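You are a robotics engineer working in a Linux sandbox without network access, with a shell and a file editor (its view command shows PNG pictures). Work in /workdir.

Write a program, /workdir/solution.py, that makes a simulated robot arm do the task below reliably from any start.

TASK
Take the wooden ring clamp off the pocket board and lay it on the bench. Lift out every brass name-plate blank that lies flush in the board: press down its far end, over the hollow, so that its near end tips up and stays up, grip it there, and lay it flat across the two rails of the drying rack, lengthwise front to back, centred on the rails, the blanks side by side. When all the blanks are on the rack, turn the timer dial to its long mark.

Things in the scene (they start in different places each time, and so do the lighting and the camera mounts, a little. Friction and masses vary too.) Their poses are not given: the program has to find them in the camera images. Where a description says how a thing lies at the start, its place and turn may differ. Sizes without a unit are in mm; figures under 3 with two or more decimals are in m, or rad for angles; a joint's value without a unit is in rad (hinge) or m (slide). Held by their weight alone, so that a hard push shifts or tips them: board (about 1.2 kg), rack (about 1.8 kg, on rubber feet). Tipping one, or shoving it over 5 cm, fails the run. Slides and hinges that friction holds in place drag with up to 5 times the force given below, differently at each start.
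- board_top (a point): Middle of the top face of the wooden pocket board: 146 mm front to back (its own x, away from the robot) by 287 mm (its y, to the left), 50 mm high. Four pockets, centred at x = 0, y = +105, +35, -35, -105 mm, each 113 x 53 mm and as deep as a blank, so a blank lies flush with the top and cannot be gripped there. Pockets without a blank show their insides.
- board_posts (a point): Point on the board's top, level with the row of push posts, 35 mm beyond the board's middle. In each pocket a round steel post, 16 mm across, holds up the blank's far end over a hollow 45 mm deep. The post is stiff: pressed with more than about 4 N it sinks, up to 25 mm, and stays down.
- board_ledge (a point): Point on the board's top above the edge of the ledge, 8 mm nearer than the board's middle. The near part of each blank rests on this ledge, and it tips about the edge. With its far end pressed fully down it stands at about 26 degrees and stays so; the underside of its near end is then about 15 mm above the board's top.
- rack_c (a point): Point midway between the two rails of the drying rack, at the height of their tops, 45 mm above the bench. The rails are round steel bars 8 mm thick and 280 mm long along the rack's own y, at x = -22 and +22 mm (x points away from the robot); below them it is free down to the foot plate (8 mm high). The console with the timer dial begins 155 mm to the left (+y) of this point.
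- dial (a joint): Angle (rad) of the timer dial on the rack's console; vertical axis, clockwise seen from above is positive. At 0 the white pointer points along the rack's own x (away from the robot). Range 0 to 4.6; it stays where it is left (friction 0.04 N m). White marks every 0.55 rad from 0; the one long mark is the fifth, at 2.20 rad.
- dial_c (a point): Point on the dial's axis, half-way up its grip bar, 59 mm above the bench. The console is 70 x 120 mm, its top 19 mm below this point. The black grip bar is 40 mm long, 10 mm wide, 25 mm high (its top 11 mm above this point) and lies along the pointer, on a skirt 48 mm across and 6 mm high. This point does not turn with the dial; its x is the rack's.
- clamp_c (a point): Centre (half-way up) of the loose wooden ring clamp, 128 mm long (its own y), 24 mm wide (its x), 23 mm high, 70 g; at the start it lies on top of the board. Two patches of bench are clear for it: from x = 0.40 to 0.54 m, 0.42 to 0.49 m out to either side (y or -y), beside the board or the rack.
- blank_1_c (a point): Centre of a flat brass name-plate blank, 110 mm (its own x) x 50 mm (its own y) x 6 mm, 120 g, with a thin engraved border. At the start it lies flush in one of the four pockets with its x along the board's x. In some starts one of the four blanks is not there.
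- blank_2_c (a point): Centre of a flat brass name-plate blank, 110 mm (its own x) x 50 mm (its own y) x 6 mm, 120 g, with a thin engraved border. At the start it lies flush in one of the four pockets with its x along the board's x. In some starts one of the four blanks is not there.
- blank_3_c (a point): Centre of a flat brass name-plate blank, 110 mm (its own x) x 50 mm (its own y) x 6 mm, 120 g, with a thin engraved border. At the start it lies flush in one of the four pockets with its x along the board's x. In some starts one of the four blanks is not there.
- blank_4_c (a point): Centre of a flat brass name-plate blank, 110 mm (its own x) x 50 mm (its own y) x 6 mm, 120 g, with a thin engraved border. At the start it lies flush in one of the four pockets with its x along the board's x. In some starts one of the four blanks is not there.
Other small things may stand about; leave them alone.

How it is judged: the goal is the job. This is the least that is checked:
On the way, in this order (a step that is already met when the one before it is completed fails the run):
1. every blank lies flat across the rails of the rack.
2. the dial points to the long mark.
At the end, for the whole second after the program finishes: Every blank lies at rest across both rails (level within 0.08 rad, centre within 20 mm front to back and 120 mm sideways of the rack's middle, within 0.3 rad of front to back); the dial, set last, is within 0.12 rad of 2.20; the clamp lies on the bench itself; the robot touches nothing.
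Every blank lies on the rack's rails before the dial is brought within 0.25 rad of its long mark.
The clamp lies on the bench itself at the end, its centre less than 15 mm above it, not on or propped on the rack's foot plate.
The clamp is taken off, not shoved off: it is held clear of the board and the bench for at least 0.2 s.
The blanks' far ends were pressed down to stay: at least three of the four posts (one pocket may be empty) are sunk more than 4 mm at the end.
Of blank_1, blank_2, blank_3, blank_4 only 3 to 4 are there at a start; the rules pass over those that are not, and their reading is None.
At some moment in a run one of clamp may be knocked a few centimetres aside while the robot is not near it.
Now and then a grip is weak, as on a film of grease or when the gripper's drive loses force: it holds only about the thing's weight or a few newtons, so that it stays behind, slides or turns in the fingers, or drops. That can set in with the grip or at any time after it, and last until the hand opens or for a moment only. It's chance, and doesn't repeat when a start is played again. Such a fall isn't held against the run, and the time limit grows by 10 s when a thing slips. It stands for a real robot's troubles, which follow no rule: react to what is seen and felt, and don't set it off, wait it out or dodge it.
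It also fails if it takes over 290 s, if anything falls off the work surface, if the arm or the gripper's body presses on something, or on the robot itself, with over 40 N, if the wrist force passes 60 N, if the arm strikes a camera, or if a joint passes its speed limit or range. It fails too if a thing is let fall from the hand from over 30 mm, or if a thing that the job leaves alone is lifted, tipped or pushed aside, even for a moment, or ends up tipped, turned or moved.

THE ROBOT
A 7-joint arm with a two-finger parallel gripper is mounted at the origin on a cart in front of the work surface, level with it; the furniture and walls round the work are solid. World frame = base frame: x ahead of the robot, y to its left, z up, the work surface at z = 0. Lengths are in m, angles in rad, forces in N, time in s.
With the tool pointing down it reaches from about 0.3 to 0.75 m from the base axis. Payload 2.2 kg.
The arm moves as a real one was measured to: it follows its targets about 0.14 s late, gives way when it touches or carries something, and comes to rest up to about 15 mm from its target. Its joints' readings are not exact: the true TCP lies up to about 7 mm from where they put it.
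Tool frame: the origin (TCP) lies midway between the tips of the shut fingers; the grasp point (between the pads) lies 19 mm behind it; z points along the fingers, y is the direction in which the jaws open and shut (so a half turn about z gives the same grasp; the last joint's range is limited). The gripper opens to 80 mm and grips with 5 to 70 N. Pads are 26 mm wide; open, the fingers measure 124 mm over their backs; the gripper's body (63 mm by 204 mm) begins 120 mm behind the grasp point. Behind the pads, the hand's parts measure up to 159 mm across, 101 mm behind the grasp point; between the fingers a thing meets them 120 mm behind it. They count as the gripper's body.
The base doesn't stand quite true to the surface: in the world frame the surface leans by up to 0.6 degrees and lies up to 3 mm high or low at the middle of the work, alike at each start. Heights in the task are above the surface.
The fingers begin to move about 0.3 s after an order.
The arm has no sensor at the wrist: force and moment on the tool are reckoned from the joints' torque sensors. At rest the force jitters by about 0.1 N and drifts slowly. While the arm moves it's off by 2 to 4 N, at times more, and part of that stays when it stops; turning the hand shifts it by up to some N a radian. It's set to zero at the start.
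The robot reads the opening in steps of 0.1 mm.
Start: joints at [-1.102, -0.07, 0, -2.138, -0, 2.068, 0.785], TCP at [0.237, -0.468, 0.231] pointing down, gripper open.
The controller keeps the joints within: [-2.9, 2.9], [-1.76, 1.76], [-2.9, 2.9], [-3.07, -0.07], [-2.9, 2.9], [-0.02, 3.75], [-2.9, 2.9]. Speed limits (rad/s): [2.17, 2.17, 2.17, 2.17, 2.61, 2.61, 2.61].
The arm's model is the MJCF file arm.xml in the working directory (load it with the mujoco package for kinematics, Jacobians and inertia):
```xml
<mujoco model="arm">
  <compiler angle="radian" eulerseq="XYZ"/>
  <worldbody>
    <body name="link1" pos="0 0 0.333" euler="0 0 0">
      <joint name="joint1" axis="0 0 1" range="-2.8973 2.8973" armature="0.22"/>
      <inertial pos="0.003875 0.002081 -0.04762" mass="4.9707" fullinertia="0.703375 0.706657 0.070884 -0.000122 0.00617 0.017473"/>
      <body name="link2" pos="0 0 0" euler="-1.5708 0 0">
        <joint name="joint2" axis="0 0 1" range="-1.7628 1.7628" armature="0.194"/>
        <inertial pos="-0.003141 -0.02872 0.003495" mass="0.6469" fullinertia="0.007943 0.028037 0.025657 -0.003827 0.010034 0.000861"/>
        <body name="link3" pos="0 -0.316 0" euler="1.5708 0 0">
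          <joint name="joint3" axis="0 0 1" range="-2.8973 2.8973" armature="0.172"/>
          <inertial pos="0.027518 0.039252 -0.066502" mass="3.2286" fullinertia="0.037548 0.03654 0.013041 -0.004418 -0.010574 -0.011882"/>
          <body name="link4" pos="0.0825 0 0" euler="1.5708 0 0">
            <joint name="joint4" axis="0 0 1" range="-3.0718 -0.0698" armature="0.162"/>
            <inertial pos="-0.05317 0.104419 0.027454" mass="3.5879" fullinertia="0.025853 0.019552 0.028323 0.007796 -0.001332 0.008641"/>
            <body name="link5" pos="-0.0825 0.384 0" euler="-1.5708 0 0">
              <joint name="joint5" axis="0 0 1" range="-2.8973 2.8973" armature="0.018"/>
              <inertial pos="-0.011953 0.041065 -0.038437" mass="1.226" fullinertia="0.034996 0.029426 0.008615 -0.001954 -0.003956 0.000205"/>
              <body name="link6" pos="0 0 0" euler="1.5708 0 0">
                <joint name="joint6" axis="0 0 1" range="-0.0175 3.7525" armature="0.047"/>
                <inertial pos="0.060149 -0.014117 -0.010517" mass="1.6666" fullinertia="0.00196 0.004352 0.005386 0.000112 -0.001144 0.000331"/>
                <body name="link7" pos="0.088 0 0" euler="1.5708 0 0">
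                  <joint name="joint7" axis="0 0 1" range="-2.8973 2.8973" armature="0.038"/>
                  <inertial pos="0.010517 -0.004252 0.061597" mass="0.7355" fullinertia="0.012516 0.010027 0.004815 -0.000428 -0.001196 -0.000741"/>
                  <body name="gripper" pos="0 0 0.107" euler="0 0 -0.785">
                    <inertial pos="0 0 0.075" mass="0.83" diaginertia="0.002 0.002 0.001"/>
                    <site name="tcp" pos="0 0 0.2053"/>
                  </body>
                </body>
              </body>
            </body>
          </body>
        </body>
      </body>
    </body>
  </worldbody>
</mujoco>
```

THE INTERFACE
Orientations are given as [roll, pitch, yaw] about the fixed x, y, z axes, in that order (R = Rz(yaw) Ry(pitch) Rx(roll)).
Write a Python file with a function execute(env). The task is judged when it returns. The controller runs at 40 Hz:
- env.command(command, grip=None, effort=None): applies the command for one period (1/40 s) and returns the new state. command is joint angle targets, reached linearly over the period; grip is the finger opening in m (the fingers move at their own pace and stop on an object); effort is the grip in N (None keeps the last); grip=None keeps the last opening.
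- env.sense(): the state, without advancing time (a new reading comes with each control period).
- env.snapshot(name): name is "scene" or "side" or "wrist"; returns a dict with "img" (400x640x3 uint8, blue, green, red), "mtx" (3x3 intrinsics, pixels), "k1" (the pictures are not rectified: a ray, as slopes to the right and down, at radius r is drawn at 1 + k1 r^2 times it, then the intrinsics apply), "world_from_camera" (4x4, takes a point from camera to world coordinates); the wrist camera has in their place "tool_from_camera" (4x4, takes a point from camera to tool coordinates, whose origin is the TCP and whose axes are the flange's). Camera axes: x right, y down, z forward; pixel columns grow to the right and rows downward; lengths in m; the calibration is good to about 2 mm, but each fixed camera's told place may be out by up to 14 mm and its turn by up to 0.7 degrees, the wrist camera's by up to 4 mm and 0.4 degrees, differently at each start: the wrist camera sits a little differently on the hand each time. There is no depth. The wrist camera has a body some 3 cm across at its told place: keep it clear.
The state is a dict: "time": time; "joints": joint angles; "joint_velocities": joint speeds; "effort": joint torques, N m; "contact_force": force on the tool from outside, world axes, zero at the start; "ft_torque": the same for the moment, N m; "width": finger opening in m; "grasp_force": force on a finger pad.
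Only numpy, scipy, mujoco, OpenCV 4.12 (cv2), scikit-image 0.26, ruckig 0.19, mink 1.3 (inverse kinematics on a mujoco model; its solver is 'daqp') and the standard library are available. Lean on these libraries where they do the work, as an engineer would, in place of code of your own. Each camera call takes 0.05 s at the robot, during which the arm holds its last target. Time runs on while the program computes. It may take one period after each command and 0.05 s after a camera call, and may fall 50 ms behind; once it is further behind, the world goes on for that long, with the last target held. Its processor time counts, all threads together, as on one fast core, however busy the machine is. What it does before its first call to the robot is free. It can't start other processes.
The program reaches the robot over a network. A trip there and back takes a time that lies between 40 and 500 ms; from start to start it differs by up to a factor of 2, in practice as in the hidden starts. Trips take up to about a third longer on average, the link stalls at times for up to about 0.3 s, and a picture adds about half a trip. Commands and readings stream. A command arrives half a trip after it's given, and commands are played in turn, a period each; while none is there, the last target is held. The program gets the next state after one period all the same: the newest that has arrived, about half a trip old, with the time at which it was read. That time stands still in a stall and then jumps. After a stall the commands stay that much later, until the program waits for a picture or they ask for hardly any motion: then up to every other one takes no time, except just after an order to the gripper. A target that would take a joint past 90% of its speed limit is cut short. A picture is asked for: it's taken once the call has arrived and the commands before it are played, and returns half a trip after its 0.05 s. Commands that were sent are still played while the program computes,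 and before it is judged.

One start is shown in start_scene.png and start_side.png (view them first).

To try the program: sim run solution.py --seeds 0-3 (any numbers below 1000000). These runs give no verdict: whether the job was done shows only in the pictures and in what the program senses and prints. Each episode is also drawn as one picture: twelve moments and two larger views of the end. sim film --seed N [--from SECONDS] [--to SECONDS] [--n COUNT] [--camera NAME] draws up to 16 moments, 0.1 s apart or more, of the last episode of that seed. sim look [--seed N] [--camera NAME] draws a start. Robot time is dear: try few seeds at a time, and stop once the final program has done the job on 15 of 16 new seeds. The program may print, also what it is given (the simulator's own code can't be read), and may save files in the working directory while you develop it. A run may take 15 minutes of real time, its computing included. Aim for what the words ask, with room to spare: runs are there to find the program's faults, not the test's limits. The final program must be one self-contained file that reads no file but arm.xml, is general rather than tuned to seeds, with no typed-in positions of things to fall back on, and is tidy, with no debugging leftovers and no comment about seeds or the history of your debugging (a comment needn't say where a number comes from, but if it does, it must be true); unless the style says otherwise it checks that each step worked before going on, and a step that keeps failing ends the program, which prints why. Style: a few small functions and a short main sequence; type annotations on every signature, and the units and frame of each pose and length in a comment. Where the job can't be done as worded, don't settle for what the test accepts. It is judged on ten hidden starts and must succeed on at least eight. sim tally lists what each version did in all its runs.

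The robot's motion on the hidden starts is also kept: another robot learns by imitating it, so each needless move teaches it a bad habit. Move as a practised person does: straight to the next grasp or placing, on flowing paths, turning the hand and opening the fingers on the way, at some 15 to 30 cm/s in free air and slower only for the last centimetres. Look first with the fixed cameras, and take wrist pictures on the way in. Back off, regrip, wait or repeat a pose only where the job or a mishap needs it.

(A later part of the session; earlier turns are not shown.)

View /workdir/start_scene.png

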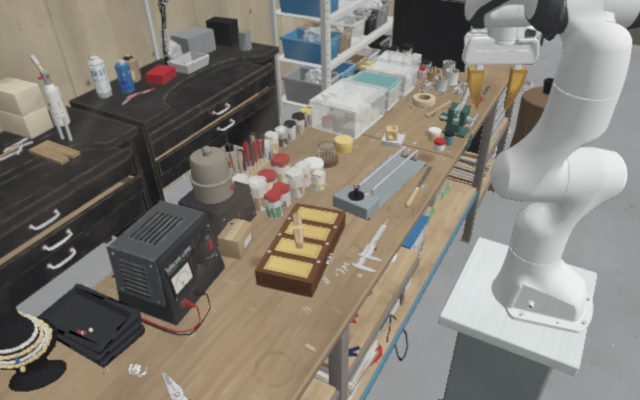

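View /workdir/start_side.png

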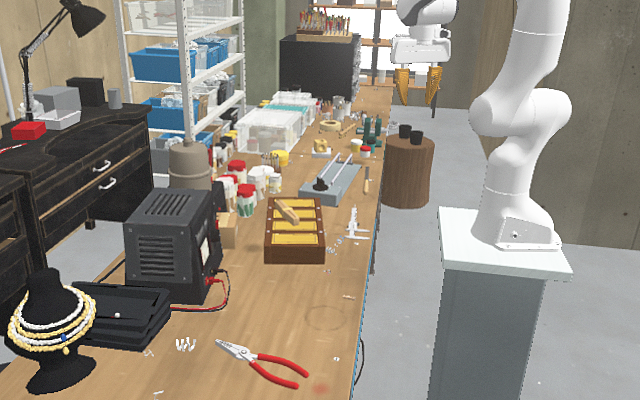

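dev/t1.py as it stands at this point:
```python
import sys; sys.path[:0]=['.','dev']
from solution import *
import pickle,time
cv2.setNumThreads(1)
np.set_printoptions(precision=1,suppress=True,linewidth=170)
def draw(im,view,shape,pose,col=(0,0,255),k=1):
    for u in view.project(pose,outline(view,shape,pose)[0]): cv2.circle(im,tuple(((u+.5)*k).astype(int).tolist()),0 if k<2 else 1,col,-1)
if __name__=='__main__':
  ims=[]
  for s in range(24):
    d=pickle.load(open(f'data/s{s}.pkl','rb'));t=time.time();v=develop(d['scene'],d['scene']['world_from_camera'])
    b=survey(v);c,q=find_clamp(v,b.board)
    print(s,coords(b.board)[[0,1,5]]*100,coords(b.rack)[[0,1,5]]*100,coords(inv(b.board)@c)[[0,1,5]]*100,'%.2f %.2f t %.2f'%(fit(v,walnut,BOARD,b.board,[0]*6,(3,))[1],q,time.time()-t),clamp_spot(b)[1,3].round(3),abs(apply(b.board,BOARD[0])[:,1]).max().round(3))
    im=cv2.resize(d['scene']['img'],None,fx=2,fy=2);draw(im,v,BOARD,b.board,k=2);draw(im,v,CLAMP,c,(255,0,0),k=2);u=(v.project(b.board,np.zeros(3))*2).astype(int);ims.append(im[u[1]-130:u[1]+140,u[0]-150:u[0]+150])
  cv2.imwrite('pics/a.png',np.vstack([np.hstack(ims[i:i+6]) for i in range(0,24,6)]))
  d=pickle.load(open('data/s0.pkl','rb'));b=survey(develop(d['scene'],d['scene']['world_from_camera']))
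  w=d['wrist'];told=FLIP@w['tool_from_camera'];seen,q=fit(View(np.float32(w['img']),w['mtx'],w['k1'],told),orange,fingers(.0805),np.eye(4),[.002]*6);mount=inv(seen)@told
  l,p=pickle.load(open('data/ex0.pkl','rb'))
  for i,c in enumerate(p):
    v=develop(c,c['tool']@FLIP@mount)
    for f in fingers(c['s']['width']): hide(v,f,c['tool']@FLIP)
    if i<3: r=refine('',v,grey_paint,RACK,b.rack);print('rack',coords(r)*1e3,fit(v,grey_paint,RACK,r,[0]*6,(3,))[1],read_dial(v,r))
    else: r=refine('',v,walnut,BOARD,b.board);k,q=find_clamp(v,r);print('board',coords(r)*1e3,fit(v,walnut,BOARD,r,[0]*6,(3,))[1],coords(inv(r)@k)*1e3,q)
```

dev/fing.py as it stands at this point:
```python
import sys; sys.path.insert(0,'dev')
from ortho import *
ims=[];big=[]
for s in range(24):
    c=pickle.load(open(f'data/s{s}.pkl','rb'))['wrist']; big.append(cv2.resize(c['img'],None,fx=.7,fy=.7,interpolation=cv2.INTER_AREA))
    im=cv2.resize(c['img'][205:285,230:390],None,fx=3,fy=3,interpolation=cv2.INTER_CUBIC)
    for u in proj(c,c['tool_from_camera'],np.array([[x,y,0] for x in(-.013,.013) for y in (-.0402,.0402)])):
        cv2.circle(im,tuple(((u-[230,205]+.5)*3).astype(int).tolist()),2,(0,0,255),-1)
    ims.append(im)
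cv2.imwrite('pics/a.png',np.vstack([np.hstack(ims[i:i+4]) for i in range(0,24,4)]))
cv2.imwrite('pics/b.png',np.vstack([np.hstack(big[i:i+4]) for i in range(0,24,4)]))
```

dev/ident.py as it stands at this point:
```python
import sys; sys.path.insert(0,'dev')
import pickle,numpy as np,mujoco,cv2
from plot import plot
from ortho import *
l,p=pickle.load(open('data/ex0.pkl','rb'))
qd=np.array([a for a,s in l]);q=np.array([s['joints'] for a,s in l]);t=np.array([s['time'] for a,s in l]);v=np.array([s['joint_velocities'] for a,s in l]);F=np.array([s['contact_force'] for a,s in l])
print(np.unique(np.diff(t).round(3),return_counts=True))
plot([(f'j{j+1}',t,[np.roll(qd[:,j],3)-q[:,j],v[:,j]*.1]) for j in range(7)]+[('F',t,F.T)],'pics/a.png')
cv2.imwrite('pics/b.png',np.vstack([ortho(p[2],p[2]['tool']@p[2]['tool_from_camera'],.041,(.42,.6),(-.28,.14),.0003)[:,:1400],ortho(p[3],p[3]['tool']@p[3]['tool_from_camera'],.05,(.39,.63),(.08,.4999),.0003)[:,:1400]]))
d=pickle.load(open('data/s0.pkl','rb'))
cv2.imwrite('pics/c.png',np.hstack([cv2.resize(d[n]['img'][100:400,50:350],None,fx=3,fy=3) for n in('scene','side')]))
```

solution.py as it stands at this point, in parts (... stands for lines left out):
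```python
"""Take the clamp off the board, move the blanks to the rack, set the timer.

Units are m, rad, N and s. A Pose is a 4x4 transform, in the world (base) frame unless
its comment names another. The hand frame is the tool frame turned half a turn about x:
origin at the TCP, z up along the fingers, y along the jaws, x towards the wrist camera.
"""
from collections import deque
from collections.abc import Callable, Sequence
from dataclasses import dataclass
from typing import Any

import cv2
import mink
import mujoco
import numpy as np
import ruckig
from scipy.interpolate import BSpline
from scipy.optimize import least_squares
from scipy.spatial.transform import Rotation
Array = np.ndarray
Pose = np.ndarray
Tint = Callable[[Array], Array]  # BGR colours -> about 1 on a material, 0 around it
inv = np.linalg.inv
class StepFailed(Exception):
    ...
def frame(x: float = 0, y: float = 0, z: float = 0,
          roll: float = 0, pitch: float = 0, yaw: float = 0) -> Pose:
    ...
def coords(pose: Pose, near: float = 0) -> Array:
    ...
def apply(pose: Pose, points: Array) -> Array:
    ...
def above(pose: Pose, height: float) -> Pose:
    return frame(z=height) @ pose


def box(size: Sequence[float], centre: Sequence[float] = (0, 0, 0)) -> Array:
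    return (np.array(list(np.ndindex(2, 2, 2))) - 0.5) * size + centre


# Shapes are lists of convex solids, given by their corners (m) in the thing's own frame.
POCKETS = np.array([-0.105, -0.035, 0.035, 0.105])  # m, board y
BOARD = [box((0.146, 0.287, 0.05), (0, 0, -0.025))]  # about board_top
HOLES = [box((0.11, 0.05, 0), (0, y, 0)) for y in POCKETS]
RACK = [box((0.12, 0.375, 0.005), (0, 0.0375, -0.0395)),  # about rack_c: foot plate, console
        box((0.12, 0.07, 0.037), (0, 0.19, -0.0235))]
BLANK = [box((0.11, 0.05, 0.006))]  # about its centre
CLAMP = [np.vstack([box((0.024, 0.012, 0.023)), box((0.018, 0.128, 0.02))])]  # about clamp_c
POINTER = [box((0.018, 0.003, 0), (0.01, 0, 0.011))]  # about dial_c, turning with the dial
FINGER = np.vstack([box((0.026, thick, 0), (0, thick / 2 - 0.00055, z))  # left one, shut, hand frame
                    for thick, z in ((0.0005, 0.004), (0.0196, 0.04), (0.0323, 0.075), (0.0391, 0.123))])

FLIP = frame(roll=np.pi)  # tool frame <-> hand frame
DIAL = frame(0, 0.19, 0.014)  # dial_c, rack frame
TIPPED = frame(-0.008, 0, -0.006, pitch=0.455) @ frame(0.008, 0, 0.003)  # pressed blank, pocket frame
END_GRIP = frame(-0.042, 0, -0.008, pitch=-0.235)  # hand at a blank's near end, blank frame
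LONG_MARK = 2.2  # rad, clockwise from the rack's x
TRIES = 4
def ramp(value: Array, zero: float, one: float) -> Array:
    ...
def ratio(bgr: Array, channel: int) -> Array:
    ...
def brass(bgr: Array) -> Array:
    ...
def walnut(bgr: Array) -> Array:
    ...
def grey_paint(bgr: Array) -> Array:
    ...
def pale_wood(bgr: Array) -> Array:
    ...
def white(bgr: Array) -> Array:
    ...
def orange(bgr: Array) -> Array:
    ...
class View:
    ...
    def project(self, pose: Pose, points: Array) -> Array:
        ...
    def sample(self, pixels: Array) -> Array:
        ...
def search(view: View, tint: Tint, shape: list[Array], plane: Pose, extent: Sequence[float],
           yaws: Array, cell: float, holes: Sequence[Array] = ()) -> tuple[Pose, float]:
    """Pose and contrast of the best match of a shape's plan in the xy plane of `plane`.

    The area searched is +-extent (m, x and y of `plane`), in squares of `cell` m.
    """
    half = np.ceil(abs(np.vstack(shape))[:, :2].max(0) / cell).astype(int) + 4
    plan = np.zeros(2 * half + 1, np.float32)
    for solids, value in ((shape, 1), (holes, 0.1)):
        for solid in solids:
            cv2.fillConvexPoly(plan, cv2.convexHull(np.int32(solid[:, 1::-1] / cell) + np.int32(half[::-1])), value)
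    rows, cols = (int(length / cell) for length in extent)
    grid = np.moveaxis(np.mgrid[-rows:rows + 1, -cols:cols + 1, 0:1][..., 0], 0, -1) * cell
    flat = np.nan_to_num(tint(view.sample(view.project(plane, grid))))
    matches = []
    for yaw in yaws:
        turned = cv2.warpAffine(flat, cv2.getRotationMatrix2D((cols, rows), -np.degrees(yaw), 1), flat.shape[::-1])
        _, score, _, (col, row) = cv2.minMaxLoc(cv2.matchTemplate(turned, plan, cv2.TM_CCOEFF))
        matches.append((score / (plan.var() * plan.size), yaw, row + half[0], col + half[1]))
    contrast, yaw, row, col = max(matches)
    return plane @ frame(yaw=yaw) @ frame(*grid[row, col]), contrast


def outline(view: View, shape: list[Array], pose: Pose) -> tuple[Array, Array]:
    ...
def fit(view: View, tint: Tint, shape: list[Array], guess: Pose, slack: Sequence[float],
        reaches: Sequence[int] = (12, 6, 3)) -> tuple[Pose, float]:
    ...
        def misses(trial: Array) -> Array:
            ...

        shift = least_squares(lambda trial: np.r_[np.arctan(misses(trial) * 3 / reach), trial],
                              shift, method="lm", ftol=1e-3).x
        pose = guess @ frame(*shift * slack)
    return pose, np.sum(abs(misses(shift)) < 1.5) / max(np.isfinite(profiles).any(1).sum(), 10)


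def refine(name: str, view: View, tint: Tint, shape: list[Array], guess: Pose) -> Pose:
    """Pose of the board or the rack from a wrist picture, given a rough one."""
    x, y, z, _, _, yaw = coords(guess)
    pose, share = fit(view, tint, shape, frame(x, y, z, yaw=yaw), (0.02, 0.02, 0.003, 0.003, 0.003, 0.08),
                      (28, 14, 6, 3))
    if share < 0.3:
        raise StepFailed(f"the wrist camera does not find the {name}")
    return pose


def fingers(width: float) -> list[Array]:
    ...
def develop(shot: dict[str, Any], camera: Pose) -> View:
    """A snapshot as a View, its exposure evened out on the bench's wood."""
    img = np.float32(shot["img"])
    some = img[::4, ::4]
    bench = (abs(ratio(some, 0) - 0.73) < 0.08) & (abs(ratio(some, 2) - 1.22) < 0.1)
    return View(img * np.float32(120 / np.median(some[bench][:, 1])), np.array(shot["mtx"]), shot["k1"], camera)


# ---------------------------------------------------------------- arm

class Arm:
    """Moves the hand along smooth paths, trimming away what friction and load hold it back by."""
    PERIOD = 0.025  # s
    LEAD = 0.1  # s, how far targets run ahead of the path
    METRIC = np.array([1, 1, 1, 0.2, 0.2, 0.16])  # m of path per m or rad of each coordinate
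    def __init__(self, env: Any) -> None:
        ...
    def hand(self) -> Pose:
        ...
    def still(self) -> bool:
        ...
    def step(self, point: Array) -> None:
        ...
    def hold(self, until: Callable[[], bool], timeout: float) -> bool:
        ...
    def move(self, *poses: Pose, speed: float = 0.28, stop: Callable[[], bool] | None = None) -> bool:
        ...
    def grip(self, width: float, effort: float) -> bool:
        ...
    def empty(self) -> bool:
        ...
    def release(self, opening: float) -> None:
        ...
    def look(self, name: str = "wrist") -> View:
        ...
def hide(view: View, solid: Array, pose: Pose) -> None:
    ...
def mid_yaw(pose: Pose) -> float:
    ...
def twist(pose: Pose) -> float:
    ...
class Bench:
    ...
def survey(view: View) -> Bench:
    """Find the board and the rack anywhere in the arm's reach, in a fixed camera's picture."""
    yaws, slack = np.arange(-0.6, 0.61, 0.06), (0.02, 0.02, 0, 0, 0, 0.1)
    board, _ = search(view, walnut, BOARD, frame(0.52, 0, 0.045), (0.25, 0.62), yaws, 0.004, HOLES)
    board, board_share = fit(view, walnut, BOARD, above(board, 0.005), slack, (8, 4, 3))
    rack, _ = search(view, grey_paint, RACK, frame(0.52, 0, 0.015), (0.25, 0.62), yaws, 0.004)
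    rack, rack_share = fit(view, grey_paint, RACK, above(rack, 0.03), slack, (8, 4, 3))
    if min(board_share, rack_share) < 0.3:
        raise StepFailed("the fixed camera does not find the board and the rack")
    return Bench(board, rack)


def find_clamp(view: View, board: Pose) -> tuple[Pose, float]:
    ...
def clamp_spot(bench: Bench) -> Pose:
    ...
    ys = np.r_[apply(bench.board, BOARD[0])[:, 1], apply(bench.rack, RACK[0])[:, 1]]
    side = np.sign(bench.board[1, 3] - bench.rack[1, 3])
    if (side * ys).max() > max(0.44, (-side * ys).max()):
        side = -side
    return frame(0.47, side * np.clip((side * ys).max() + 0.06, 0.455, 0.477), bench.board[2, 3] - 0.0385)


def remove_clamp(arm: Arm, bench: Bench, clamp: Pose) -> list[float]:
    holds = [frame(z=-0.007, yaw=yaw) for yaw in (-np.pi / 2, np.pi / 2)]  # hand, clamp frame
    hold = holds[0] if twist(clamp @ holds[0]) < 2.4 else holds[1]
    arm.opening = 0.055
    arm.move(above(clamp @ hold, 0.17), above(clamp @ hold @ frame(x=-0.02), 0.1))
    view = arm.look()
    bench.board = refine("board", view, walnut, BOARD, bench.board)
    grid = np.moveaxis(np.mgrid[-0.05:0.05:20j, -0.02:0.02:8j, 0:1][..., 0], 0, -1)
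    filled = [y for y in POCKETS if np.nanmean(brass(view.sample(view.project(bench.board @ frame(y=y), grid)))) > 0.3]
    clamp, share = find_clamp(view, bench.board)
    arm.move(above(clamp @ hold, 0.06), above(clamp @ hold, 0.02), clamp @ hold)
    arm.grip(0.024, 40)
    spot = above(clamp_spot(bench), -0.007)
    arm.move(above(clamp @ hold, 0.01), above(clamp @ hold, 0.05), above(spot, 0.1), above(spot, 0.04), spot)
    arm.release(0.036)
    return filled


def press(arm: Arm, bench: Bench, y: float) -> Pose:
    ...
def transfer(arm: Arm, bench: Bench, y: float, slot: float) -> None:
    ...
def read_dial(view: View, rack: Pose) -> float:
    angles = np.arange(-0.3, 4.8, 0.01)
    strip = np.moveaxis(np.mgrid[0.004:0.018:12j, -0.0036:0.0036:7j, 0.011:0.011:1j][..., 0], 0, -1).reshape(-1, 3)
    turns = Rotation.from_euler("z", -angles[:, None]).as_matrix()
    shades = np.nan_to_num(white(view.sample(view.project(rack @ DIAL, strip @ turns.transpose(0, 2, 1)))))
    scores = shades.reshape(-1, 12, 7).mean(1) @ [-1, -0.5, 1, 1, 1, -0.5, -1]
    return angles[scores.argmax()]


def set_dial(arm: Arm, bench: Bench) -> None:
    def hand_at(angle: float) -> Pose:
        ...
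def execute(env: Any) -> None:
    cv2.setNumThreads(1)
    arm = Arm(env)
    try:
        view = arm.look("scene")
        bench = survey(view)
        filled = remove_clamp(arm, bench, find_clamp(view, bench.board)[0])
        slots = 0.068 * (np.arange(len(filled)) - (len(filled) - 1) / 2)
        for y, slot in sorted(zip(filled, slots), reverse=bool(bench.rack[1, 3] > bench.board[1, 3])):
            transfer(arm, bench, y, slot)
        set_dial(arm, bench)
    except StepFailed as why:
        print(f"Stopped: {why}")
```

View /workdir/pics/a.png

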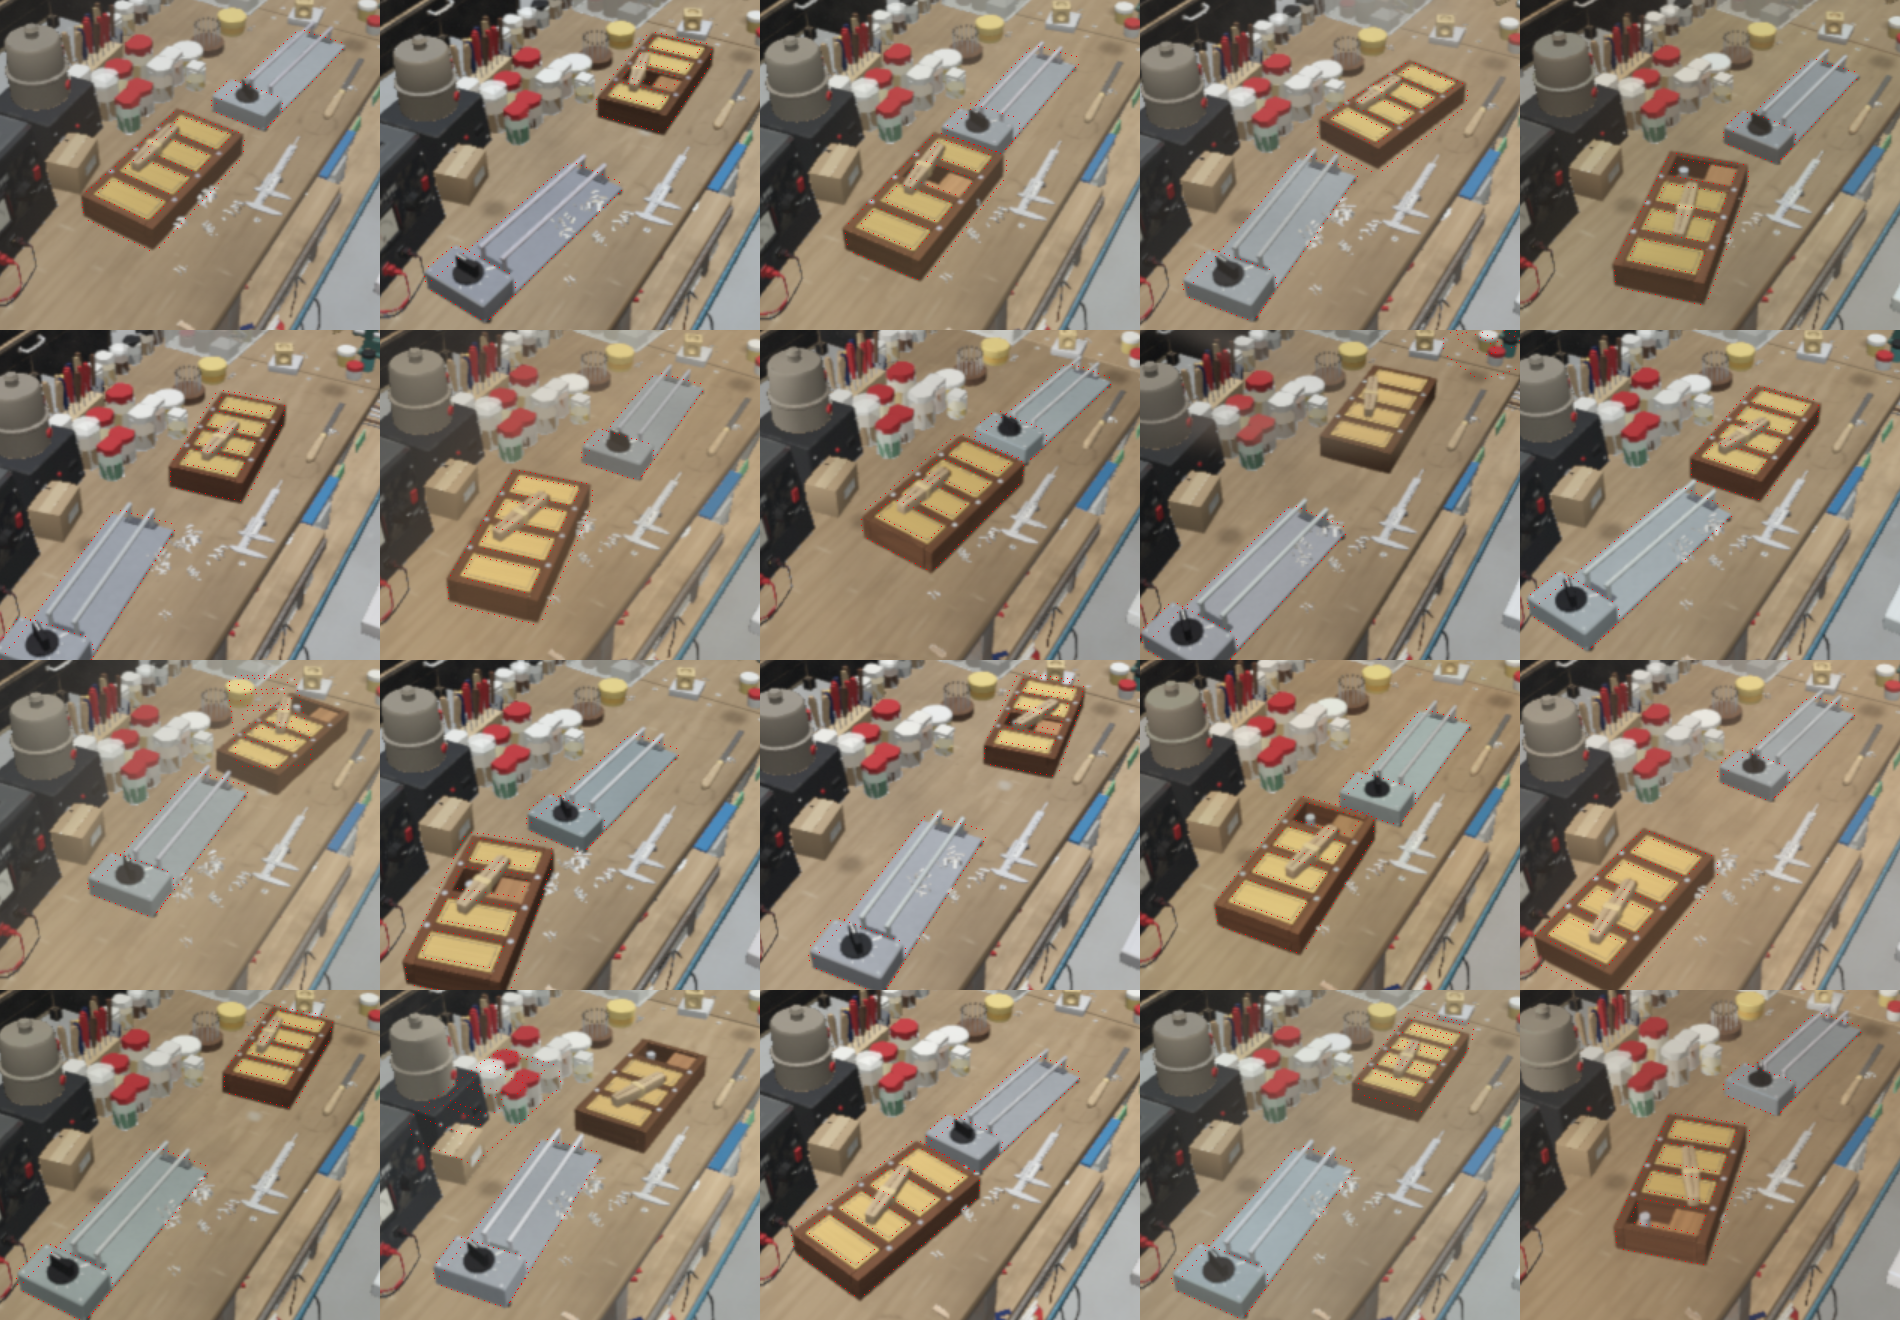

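```bash
cd /workdir; python - <<'E'
s=open('solution.py').read()
s=s.replace("""    board, board_share = fit(view, walnut, BOARD, above(board, 0.005), slack, (8, 4, 3))
""","""    board, board_share = best(fit(view, walnut, BOARD, board @ frame(0, slip, 0.005), slack, (8, 4, 3))
                              for slip in (-0.07, 0, 0.07))  # the match may be a pocket out
""")
s=s.replace('''def refine(''','''def best(matches: Iterable[tuple[Pose, float]]) -> tuple[Pose, float]:
    return max(matches, key=lambda match: match[1])


def refine(''').replace("import Callable, Sequence","import Callable, Iterable, Sequence")
s=s.replace("bench: Bench, clamp: Pose) -> list[float]:\n","bench: Bench) -> list[float]:\n    clamp = above(bench.board, 0.0115)\n").replace("remove_clamp(arm, bench, find_clamp(view, bench.board)[0])","remove_clamp(arm, bench)")
open('solution.py','w').write(s)
s=open('dev/t1.py').read()
s=s.replace("draw(im,v,CLAMP,c,(255,0,0),k=2);","")
open('dev/t1.py','w').write(s)
E
python dev/t1.py
```

```text
0 [ 50.   28.1 -17.5] [ 51.8 -15.    4.3] [ 3.   2.4 16.7] 0.85 0.47 t 0.08 0.477 0.435
1 [ 52.  -28.1   7.4] [52.9 12.2 -2.4] [-1.  -3.1 11.9] 0.77 0.44 t 0.07 -0.477 0.43
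2 [54.1 28.9  0.9] [ 45.  -28.6 -11.2] [  1.7  -3.8 -10.5] 0.50 0.42 t 0.08 0.477 0.434
3 [ 52.3 -28.2   5.2] [52.9  4.3 -7.5] [  2.5  -4.3 -10.1] 0.95 0.47 t 0.08 -0.477 0.429
4 [54.3 12.7 -5.2] [ 50.1 -32.3  -7.2] [ 3.1 -0.9  4.4] 0.89 0.43 t 0.07 0.455 0.274
5 [ 54.5 -27.2   8.4] [53.1 19.2 -9.7] [-10.8 -10.2  -2.9] 0.67 0.25 t 0.08 -0.477 0.421
6 [54.2 17.8 -1.4] [ 54.8 -24.5  -3.3] [ 2.5 -4.4  8.1] 0.96 0.46 t 0.07 0.455 0.322
7 [ 49.8 -15.8 -18.9] [52.8 17.8  6.8] [2.6 2.3 0.9] 0.94 0.42 t 0.08 -0.455 0.313
8 [51.  19.6 29. ] [ 51.7 -27.2  -2.6] [-10.4  -7.   -6.4] 0.94 0.43 t 0.08 0.455 0.354
9 [ 51.3 -12.9  13.5] [54.3 27.1 10.1] [ 7.4 -1.1 -3. ] 0.72 0.44 t 0.08 -0.455 0.281
10 [52.3 23.  26.1] [ 52.2 -25.3   7.5] [  -1.6    5.5 -124.7] 0.93 0.38 t 0.08 0.455 0.387
11 [50.5 10.5 -6.2] [ 48.5 -31.4  -8.1] [ 2.5  3.  -1.8] 0.97 0.45 t 0.08 0.455 0.253
12 [ 52.9 -21.2   7.6] [51.7 24.9 -8.9] [ -1.7  -7.9 130.9] 0.97 0.58 t 0.07 -0.455 0.361
13 [ 50.1 -13.    2.2] [ 52.9  20.6 -11.9] [  2.6   9.1 -12.7] 0.96 0.46 t 0.07 -0.455 0.275
14 [ 51.4 -24.  -10. ] [56.4  7.1  5.4] [ -2.2   6.6 126.6] 0.90 0.42 t 0.07 -0.455 0.391
15 [50.9 32.2 31.8] [ 50.6 -11.7  -4.7] [  2.    1.9 -28.4] 0.62 0.32 t 0.08 -0.455 0.481
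16 [ 50.2 -27.8  21.6] [48.8 21.2  7.7] [-5.1 -1.5 -8.6] 0.49 0.56 t 0.08 -0.477 0.434
17 [52.5 22.2  9.4] [ 51.  -19.8   3.4] [ -0.4  -1.  -22. ] 0.97 0.47 t 0.08 0.455 0.372
18 [54.2 30.  -3.6] [ 50.4 -28.7  -9.5] [ -2.6  -2.  135.8] 0.67 0.47 t 0.09 -0.477 0.446
19 [ 51.7 -29.1  11.9] [53.4 22.6  1.6] [ 3.1 -2.6 -4.6] 0.92 0.50 t 0.08 -0.477 0.442
20 [ 50.3 -16.2  -0.1] [53.6 18.  11.4] [  -1.2   -1.1 -127.4] 0.96 0.37 t 0.08 -0.455 0.305
21 [ 52.5  26.8 -15.6] [ 49.8 -14.2 -10.1] [ 2.5 -5.4  0.5] 0.95 0.44 t 0.08 0.477 0.421
22 [ 51.3 -23.3   8.3] [50.8 24.   7.8] [-11.  -10.2  -7.8] 0.51 0.19 t 0.08 -0.455 0.382
23 [49.  17.9 28.7] [ 49.5 -31.1  -7.5] [ -1.6  -8.5 144.5] 0.97 0.77 t 0.08 0.455 0.337
rack [ 540.4 -146.7   47.1   -0.3   -0.2   50.4] 0.9072164948453608 -0.3
rack [ 540.  -154.4   46.1   -0.8   -0.5   48.9] 0.6410958904109589 0.32000000000000056
rack [ 538.9 -153.3   45.1    1.5   -1.7   48.1] 0.8184143222506394 0.4800000000000007
board [ 515.9  284.4   50.7    0.2   -3.3 -174.3] 0.9795081967213115 [ 32.5  23.3  11.5   0.    0.  188.4] 0.8977272727272727
board [ 517.6  281.9   51.    -2.7   -1.7 -176.6] 0.9568965517241379 [ 33.3  23.   11.5   0.    0.  211.5] 0.53
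board [ 516.3  284.1   51.4   -0.7   -4.1 -174.4] 0.9808429118773946 [ 32.6  23.4  11.5   0.    0.  173.6] 0.46218487394957986
board [ 514.6  283.9   49.9    0.2   -2.4 -175.5] 1.0 [ 32.7  22.4  11.5   0.    0.  189.8] 0.75
```

```bash
cd /workdir; cat > dev/t2.py <<'E'
from t1 import *
ims=[]
for s in (2,5,16,22,15,14):
    d=pickle.load(open(f'data/s{s}.pkl','rb'));v=develop(d['scene'],d['scene']['world_from_camera']);b=survey(v);col=[]
    for a in (v.img,np.repeat(walnut(v.img)[...,None],3,2)*255):
        im=cv2.resize(a.clip(0,255).astype('u1'),None,fx=2,fy=2);draw(im,v,BOARD,b.board,k=2);u=(v.project(b.board,np.zeros(3))*2).astype(int);col.append(im[u[1]-130:u[1]+140,u[0]-150:u[0]+150])
    ims.append(np.vstack(col))
d=pickle.load(open('data/s0.pkl','rb'));b=survey(develop(d['scene'],d['scene']['world_from_camera']))
w=d['wrist'];told=FLIP@w['tool_from_camera'];seen,q=fit(View(np.float32(w['img']),w['mtx'],w['k1'],told),orange,fingers(.0805),np.eye(4),[.002]*6);mount=inv(seen)@told
l,p=pickle.load(open('data/ex0.pkl','rb'));o=[]
for i in (1,2,4,5):
    c=p[i];v=develop(c,c['tool']@FLIP@mount)
    for f in fingers(c['s']['width']): hide(v,f,c['tool']@FLIP)
    im=cv2.resize(c['img'],None,fx=3,fy=3)
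    if i<3: r=refine('',v,grey_paint,RACK,b.rack);draw(im,v,RACK,r,k=3);draw(im,v,POINTER,r@DIAL@frame(yaw=-read_dial(v,r)),k=3);u=v.project(r,np.array([0,.1,0]))
    else:
        r=refine('',v,walnut,BOARD,b.board);k,q=find_clamp(v,r);u=v.project(k,np.zeros(3))
        im=cv2.resize(np.repeat(np.nan_to_num(pale_wood(v.img))[...,None]*255,3,2).astype('u1'),None,fx=3,fy=3);draw(im,v,CLAMP,k,k=3)
    u=(u*3).astype(int);o.append(im[u[1]-250:u[1]+250,u[0]-450:u[0]+450])
cv2.imwrite('pics/a.png',np.vstack([np.hstack(ims),np.hstack(o[:2]),np.hstack(o[2:])]))
E
python dev/t2.py
```

View /workdir/pics/a.png

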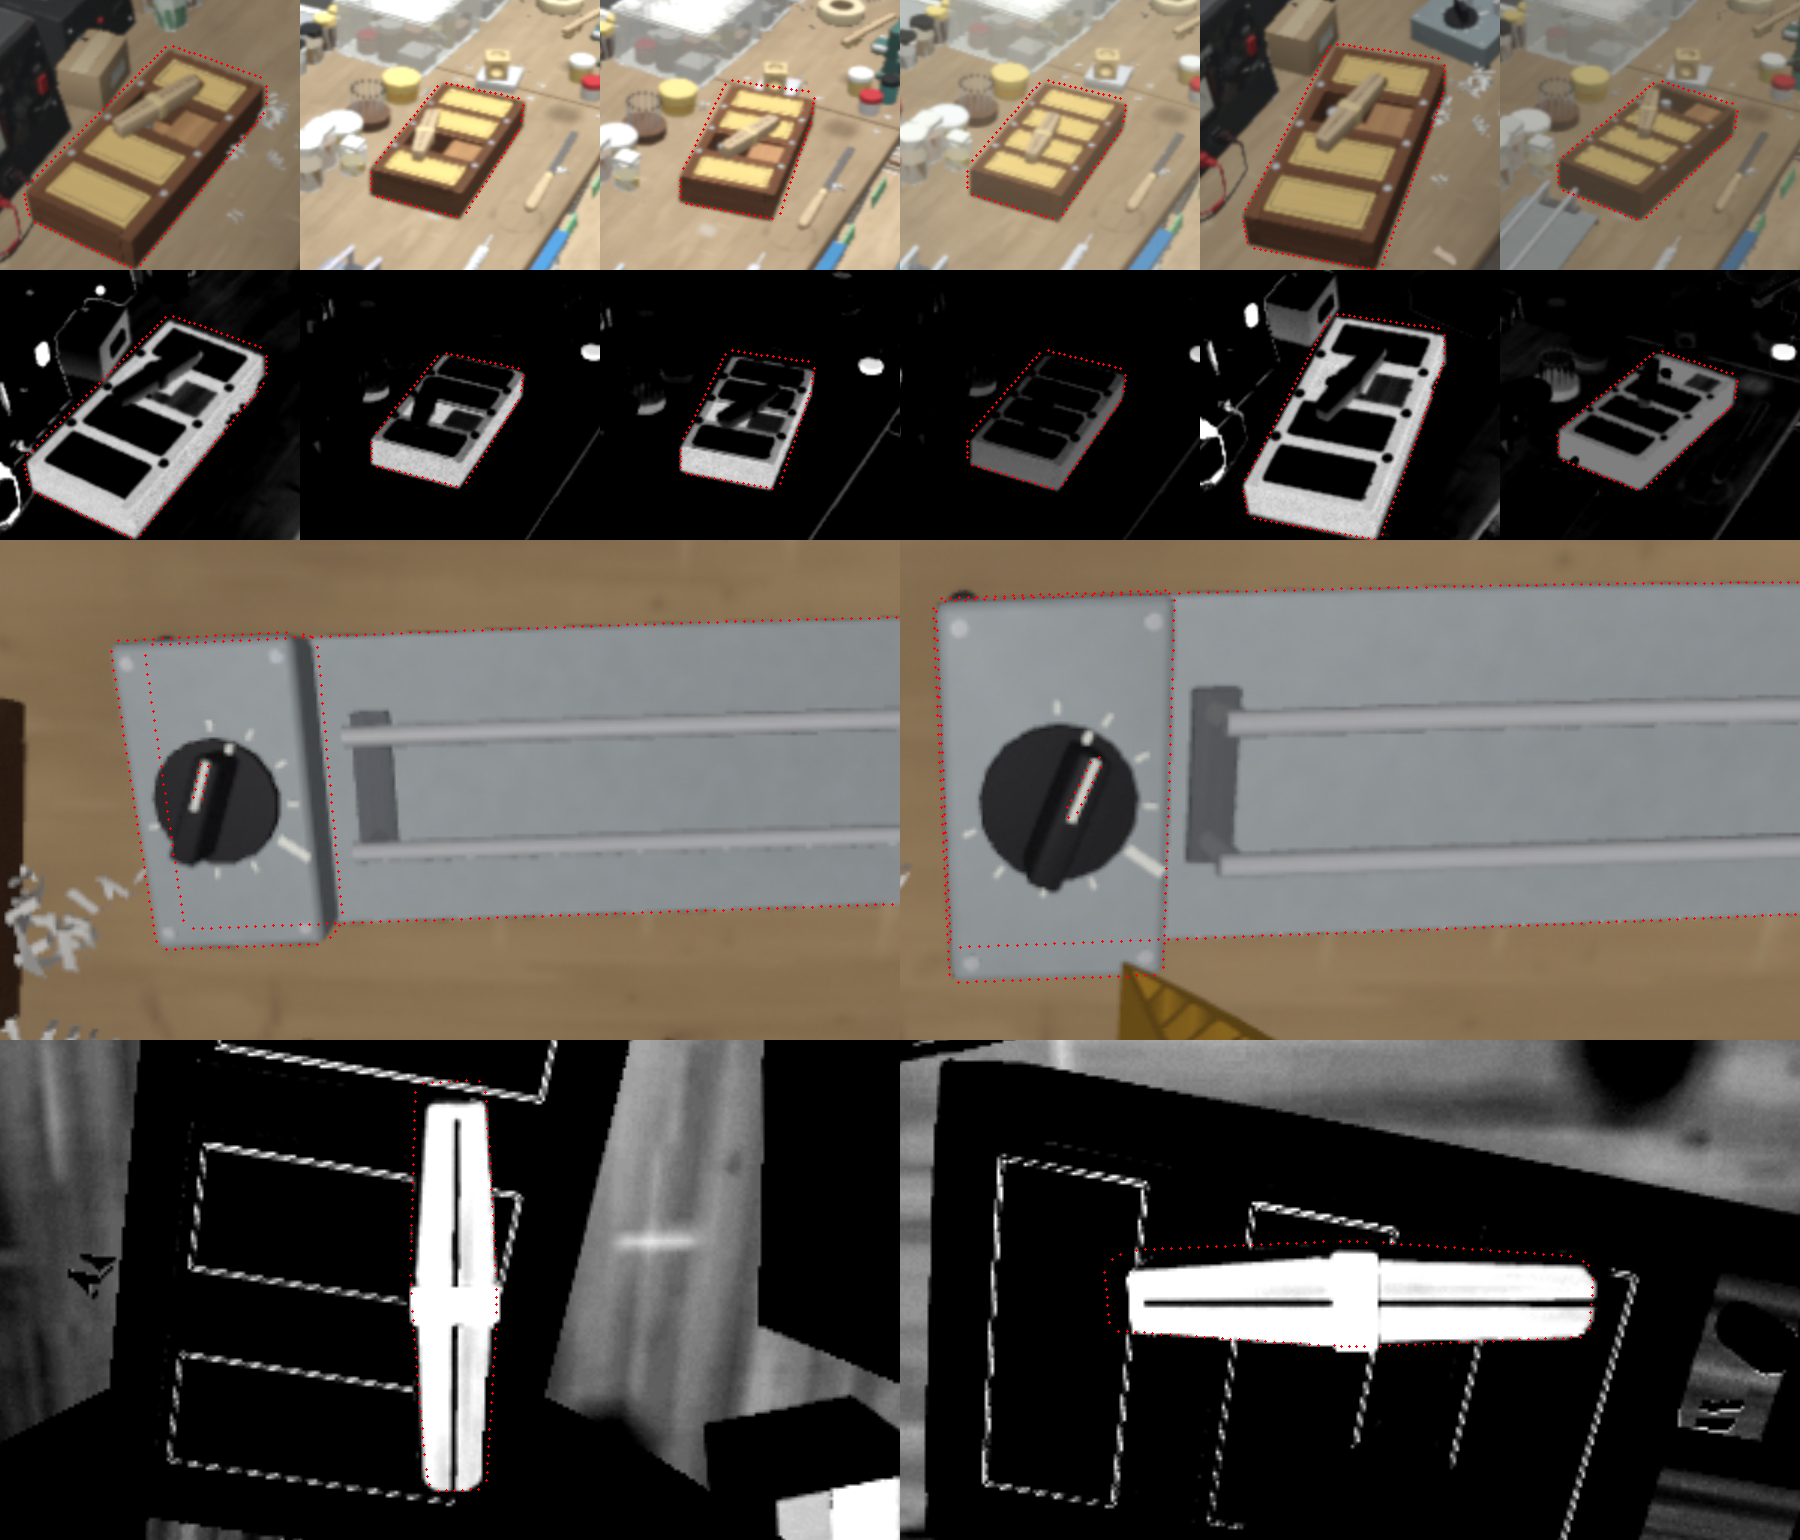

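```bash
cd /workdir; python - <<'E'
s=open('solution.py').read()
a=s.index('    img = np.float32(shot["img"])'); b=s.index('# ---------------------------------------------------------------- arm')
s=s[:a]+'''    view = View(np.float32(shot["img"]), np.array(shot["mtx"]), shot["k1"], camera)
    some = view.sample(view.project(frame(0.5), lattice((0.15, 0.55), 0.01)))
    wood = (abs(ratio(some, 0) - 0.74) < 0.1) & (abs(ratio(some, 2) - 1.2) < 0.12)
    view.img *= 120 / np.median(some[wood][:, 1]) if wood.any() else 1
    return view


'''+s[b:]
s=s.replace('''# Shapes are''','''def lattice(extent: Sequence[float], cell: float) -> Array:
    """Rows and columns of points, `cell` m apart, out to +-extent (m) in x and y."""
    rows, cols = (int(length / cell) for length in extent)
    return np.moveaxis(np.mgrid[-rows:rows + 1, -cols:cols + 1, 0:1][..., 0], 0, -1) * cell


# Shapes are''')
s=s.replace('''    rows, cols = (int(length / cell) for length in extent)
    grid = np.moveaxis(np.mgrid[-rows:rows + 1, -cols:cols + 1, 0:1][..., 0], 0, -1) * cell
''','''    grid = lattice(extent, cell)
    rows, cols = len(grid) // 2, len(grid[0]) // 2
''')
s=s.replace("(0.02, 0.02, 0, 0, 0, 0.1)","(0.02, 0.02, 0.001, 0, 0, 0.1)").replace("box((0.018, 0.128, 0.02))","box((0.015, 0.122, 0.02))").replace("box((0.024, 0.012, 0.023))","box((0.023, 0.012, 0.023))")
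s=s.replace("    return angles[scores.argmax()]","""    pointer, _ = fit(view, white, POINTER, rack @ DIAL @ frame(yaw=-angles[scores.argmax()]),
                     (0.002, 0.002, 0, 0, 0, 0.3), (3, 2, 2))
    return -coords(inv(rack) @ pointer, -LONG_MARK)[5]""")
open('solution.py','w').write(s)
E
cat > dev/t3.py <<'E'
from t1 import *
d=pickle.load(open('data/s0.pkl','rb'));b=survey(develop(d['scene'],d['scene']['world_from_camera']))
w=d['wrist'];told=FLIP@w['tool_from_camera'];seen,q=fit(View(np.float32(w['img']),w['mtx'],w['k1'],told),orange,fingers(.0805),np.eye(4),[.002]*6);mount=inv(seen)@told
l,p=pickle.load(open('data/ex0.pkl','rb'))
for e in (.14,.142,.145):
  for w in (.119,.12):
    R=[box((w,.225+e,.005),(0,(.225-e)/2,-.0395)),box((w-.001,.069,.037),(0,.19,-.0235))]
    for c in p[:3]:
        v=develop(c,c['tool']@FLIP@mount)
        for f in fingers(c['s']['width']): hide(v,f,c['tool']@FLIP)
        r=refine('',v,grey_paint,R,b.rack);print(e,w,coords(r)*1e3,round(fit(v,grey_paint,R,r,[0]*6,(3,))[1],2),round(read_dial(v,r),3))
E
python dev/t1.py | cut -c1-130; python dev/t3.py
```

```text
0 [ 50.   28.1 -17.6] [ 51.8 -15.    4.3] [ 3.2  2.5 19.5] 0.91 0.45 t 0.08 0.477 0.435
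1 [ 52.  -28.2   7.5] [53.  12.2 -2.3] [-1.2 -2.5  5.3] 0.75 0.44 t 0.07 -0.477 0.431
2 [54.1 28.9  0.9] [ 45.  -28.7 -11.3] [  2.1   1.6 -12.5] 0.56 0.53 t 0.08 0.477 0.433
3 [ 52.3 -28.2   5.1] [52.9  4.3 -7.5] [  2.5  -4.5 -11.6] 0.95 0.44 t 0.07 -0.477 0.429
4 [54.3 12.7 -5.2] [ 50.1 -32.2  -7.2] [ 3.2 -1.1  3. ] 0.91 0.46 t 0.07 0.455 0.274
5 [ 54.5 -27.1   6.3] [53.1 19.2 -9.8] [ 2.8  4.1 22.2] 0.97 0.62 t 0.07 -0.477 0.418
6 [54.2 17.8 -1.3] [ 54.8 -24.4  -3.3] [ 2.7 -4.3  8.4] 0.96 0.52 t 0.07 0.455 0.322
7 [ 49.9 -15.9 -19. ] [52.9 17.7  6.8] [2.7 2.  2.1] 0.94 0.50 t 0.07 -0.455 0.314
8 [50.9 19.6 28.9] [ 51.7 -27.2  -2.6] [-0.1  1.5  4.8] 0.96 0.55 t 0.07 0.455 0.355
9 [ 51.2 -13.   12.6] [54.3 27.1 10.1] [ -1.8  -7.2 129.2] 0.84 0.46 t 0.07 -0.455 0.281
10 [52.4 22.9 25.9] [ 52.2 -25.3   7.5] [  -1.3    5.5 -125.1] 0.95 0.42 t 0.07 0.455 0.386
11 [50.5 10.4 -6.3] [ 48.5 -31.4  -8.1] [ 2.6  8.6 -0.8] 0.96 0.48 t 0.07 0.455 0.252
12 [ 52.9 -21.2   7.6] [51.7 24.9 -8.9] [ 3.2 -4.   3.7] 0.97 0.56 t 0.07 -0.455 0.361
13 [ 50.2 -13.1   2.2] [ 52.8  20.7 -11.9] [ 3.   9.8 -1. ] 0.95 0.50 t 0.07 -0.455 0.276
14 [ 51.5 -24.1 -10.2] [56.4  7.1  5.4] [ -1.9   6.4 129.1] 0.87 0.40 t 0.07 -0.455 0.391
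15 [50.9 32.2 31.7] [ 50.6 -11.8  -4.7] [  2.2   2.2 -28.2] 0.81 0.31 t 0.08 -0.455 0.481
16 [ 50.  -27.5  20.6] [48.8 21.2  7.7] [  0.1   3.2 -39.5] 0.65 0.40 t 0.07 -0.477 0.43
17 [52.5 22.1  9.3] [ 51.  -19.9   3.4] [ -1.4  -1.  -18.3] 0.97 0.26 t 0.07 0.455 0.371
18 [54.3 29.9 -3.6] [ 50.4 -28.7  -9.6] [ -2.1  -2.1 133.8] 0.75 0.42 t 0.08 -0.477 0.445
19 [ 51.8 -29.1  11.8] [53.5 22.6  1.7] [ 3.1 -0.6  3.1] 0.93 0.56 t 0.07 -0.477 0.442
20 [ 50.3 -16.2  -0.3] [53.5 18.1 11.4] [  -0.9   -0.9 -125.7] 0.96 0.46 t 0.07 -0.455 0.306
21 [ 52.6  26.7 -15.5] [ 49.8 -14.2 -10.1] [ 2.6 -5.7 -0.8] 0.95 0.53 t 0.07 0.477 0.42
22 [ 50.9 -22.8   8.8] [50.8 23.9  7.8] [ 11.  -10.9   6.9] 0.95 0.25 t 0.07 -0.455 0.378
23 [49.1 17.8 28.7] [ 49.5 -31.1  -7.5] [ -1.2   5.4 133.9] 0.96 0.46 t 0.07 0.455 0.336
rack [ 540.5 -146.7   47.1   -0.4   -0.1   50.3] 0.9123711340206185 -0.2999999999999998
rack [ 540.  -154.4   45.9   -0.5   -0.4   48.9] 0.6401098901098901 0.3777619525764413
rack [ 538.9 -153.3   45.1    1.7   -1.9   47.9] 0.8209718670076727 0.3852809887901172
board [ 515.9  284.4   50.7    0.3   -3.4 -174.4] 0.9795081967213115 [ 32.8  20.9  11.5   0.    0.  181.5] 0.8641975308641975
board [ 517.6  281.9   51.    -2.7   -1.8 -176.5] 0.9568965517241379 [ 34.2  19.9  11.5   0.    0.  181.5] 0.8064516129032258
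board [ 516.3  284.1   51.4   -0.8   -4.2 -174.3] 0.9846743295019157 [ 31.2  20.2  11.5   0.    0.  179.2] 0.6216216216216216
board [ 514.6  283.8   49.9    0.    -2.4 -175.4] 1.0 [ 33.6  19.5  11.5   0.    0.  176.2] 0.8118811881188119
0.14 0.119 [ 540.9 -157.6   49.9   -0.3   -0.2   50.2] 0.88 -0.3
0.14 0.119 [ 540.4 -155.2   48.6    2.2   -0.    48.1] 0.73 0.371
0.14 0.119 [ 539.4 -153.    47.5    3.2   -0.6   47.3] 0.83 0.381
0.14 0.12 [ 541.  -156.6   47.    -0.4   -0.2   50. ] 0.86 -0.3
0.14 0.12 [ 540.1 -154.7   47.5   -0.1   -1.9   48. ] 0.73 0.369
0.14 0.12 [ 539.1 -152.9   46.3    0.1   -0.4   47.9] 0.82 0.397
0.142 0.119 [ 540.8 -155.6   49.8   -0.5   -0.2   50.7] 0.88 -0.3
0.142 0.119 [ 540.4 -155.5   49.4    0.9   -0.8   48.3] 0.72 0.375
0.142 0.119 [ 539.4 -153.    47.3    4.4   -0.5   47.2] 0.81 0.385
0.142 0.12 [ 540.9 -154.6   47.    -0.4   -0.2   50.2] 0.87 -0.3
0.142 0.12 [ 540.1 -154.2   46.3    1.8   -0.6   48. ] 0.73 0.369
0.142 0.12 [ 539.  -152.9   45.6    2.4   -0.6   47.4] 0.82 0.394
0.145 0.119 [ 540.6 -152.6   49.9   -0.2   -0.3   50.6] 0.9 -0.3
0.145 0.119 [ 540.3 -154.8   47.9    2.8    0.6   48.3] 0.72 0.386
0.145 0.119 [ 539.4 -153.    47.8    2.2   -0.5   47.5] 0.81 0.375
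0.145 0.12 [ 540.7 -151.8   47.2   -0.3   -0.2   50.6] 0.88 -0.3
0.145 0.12 [ 540.  -154.2   46.4    1.    -1.    48.3] 0.72 0.359
0.145 0.12 [ 539.  -152.9   45.3    3.9   -0.4   47.9] 0.82 0.4
```

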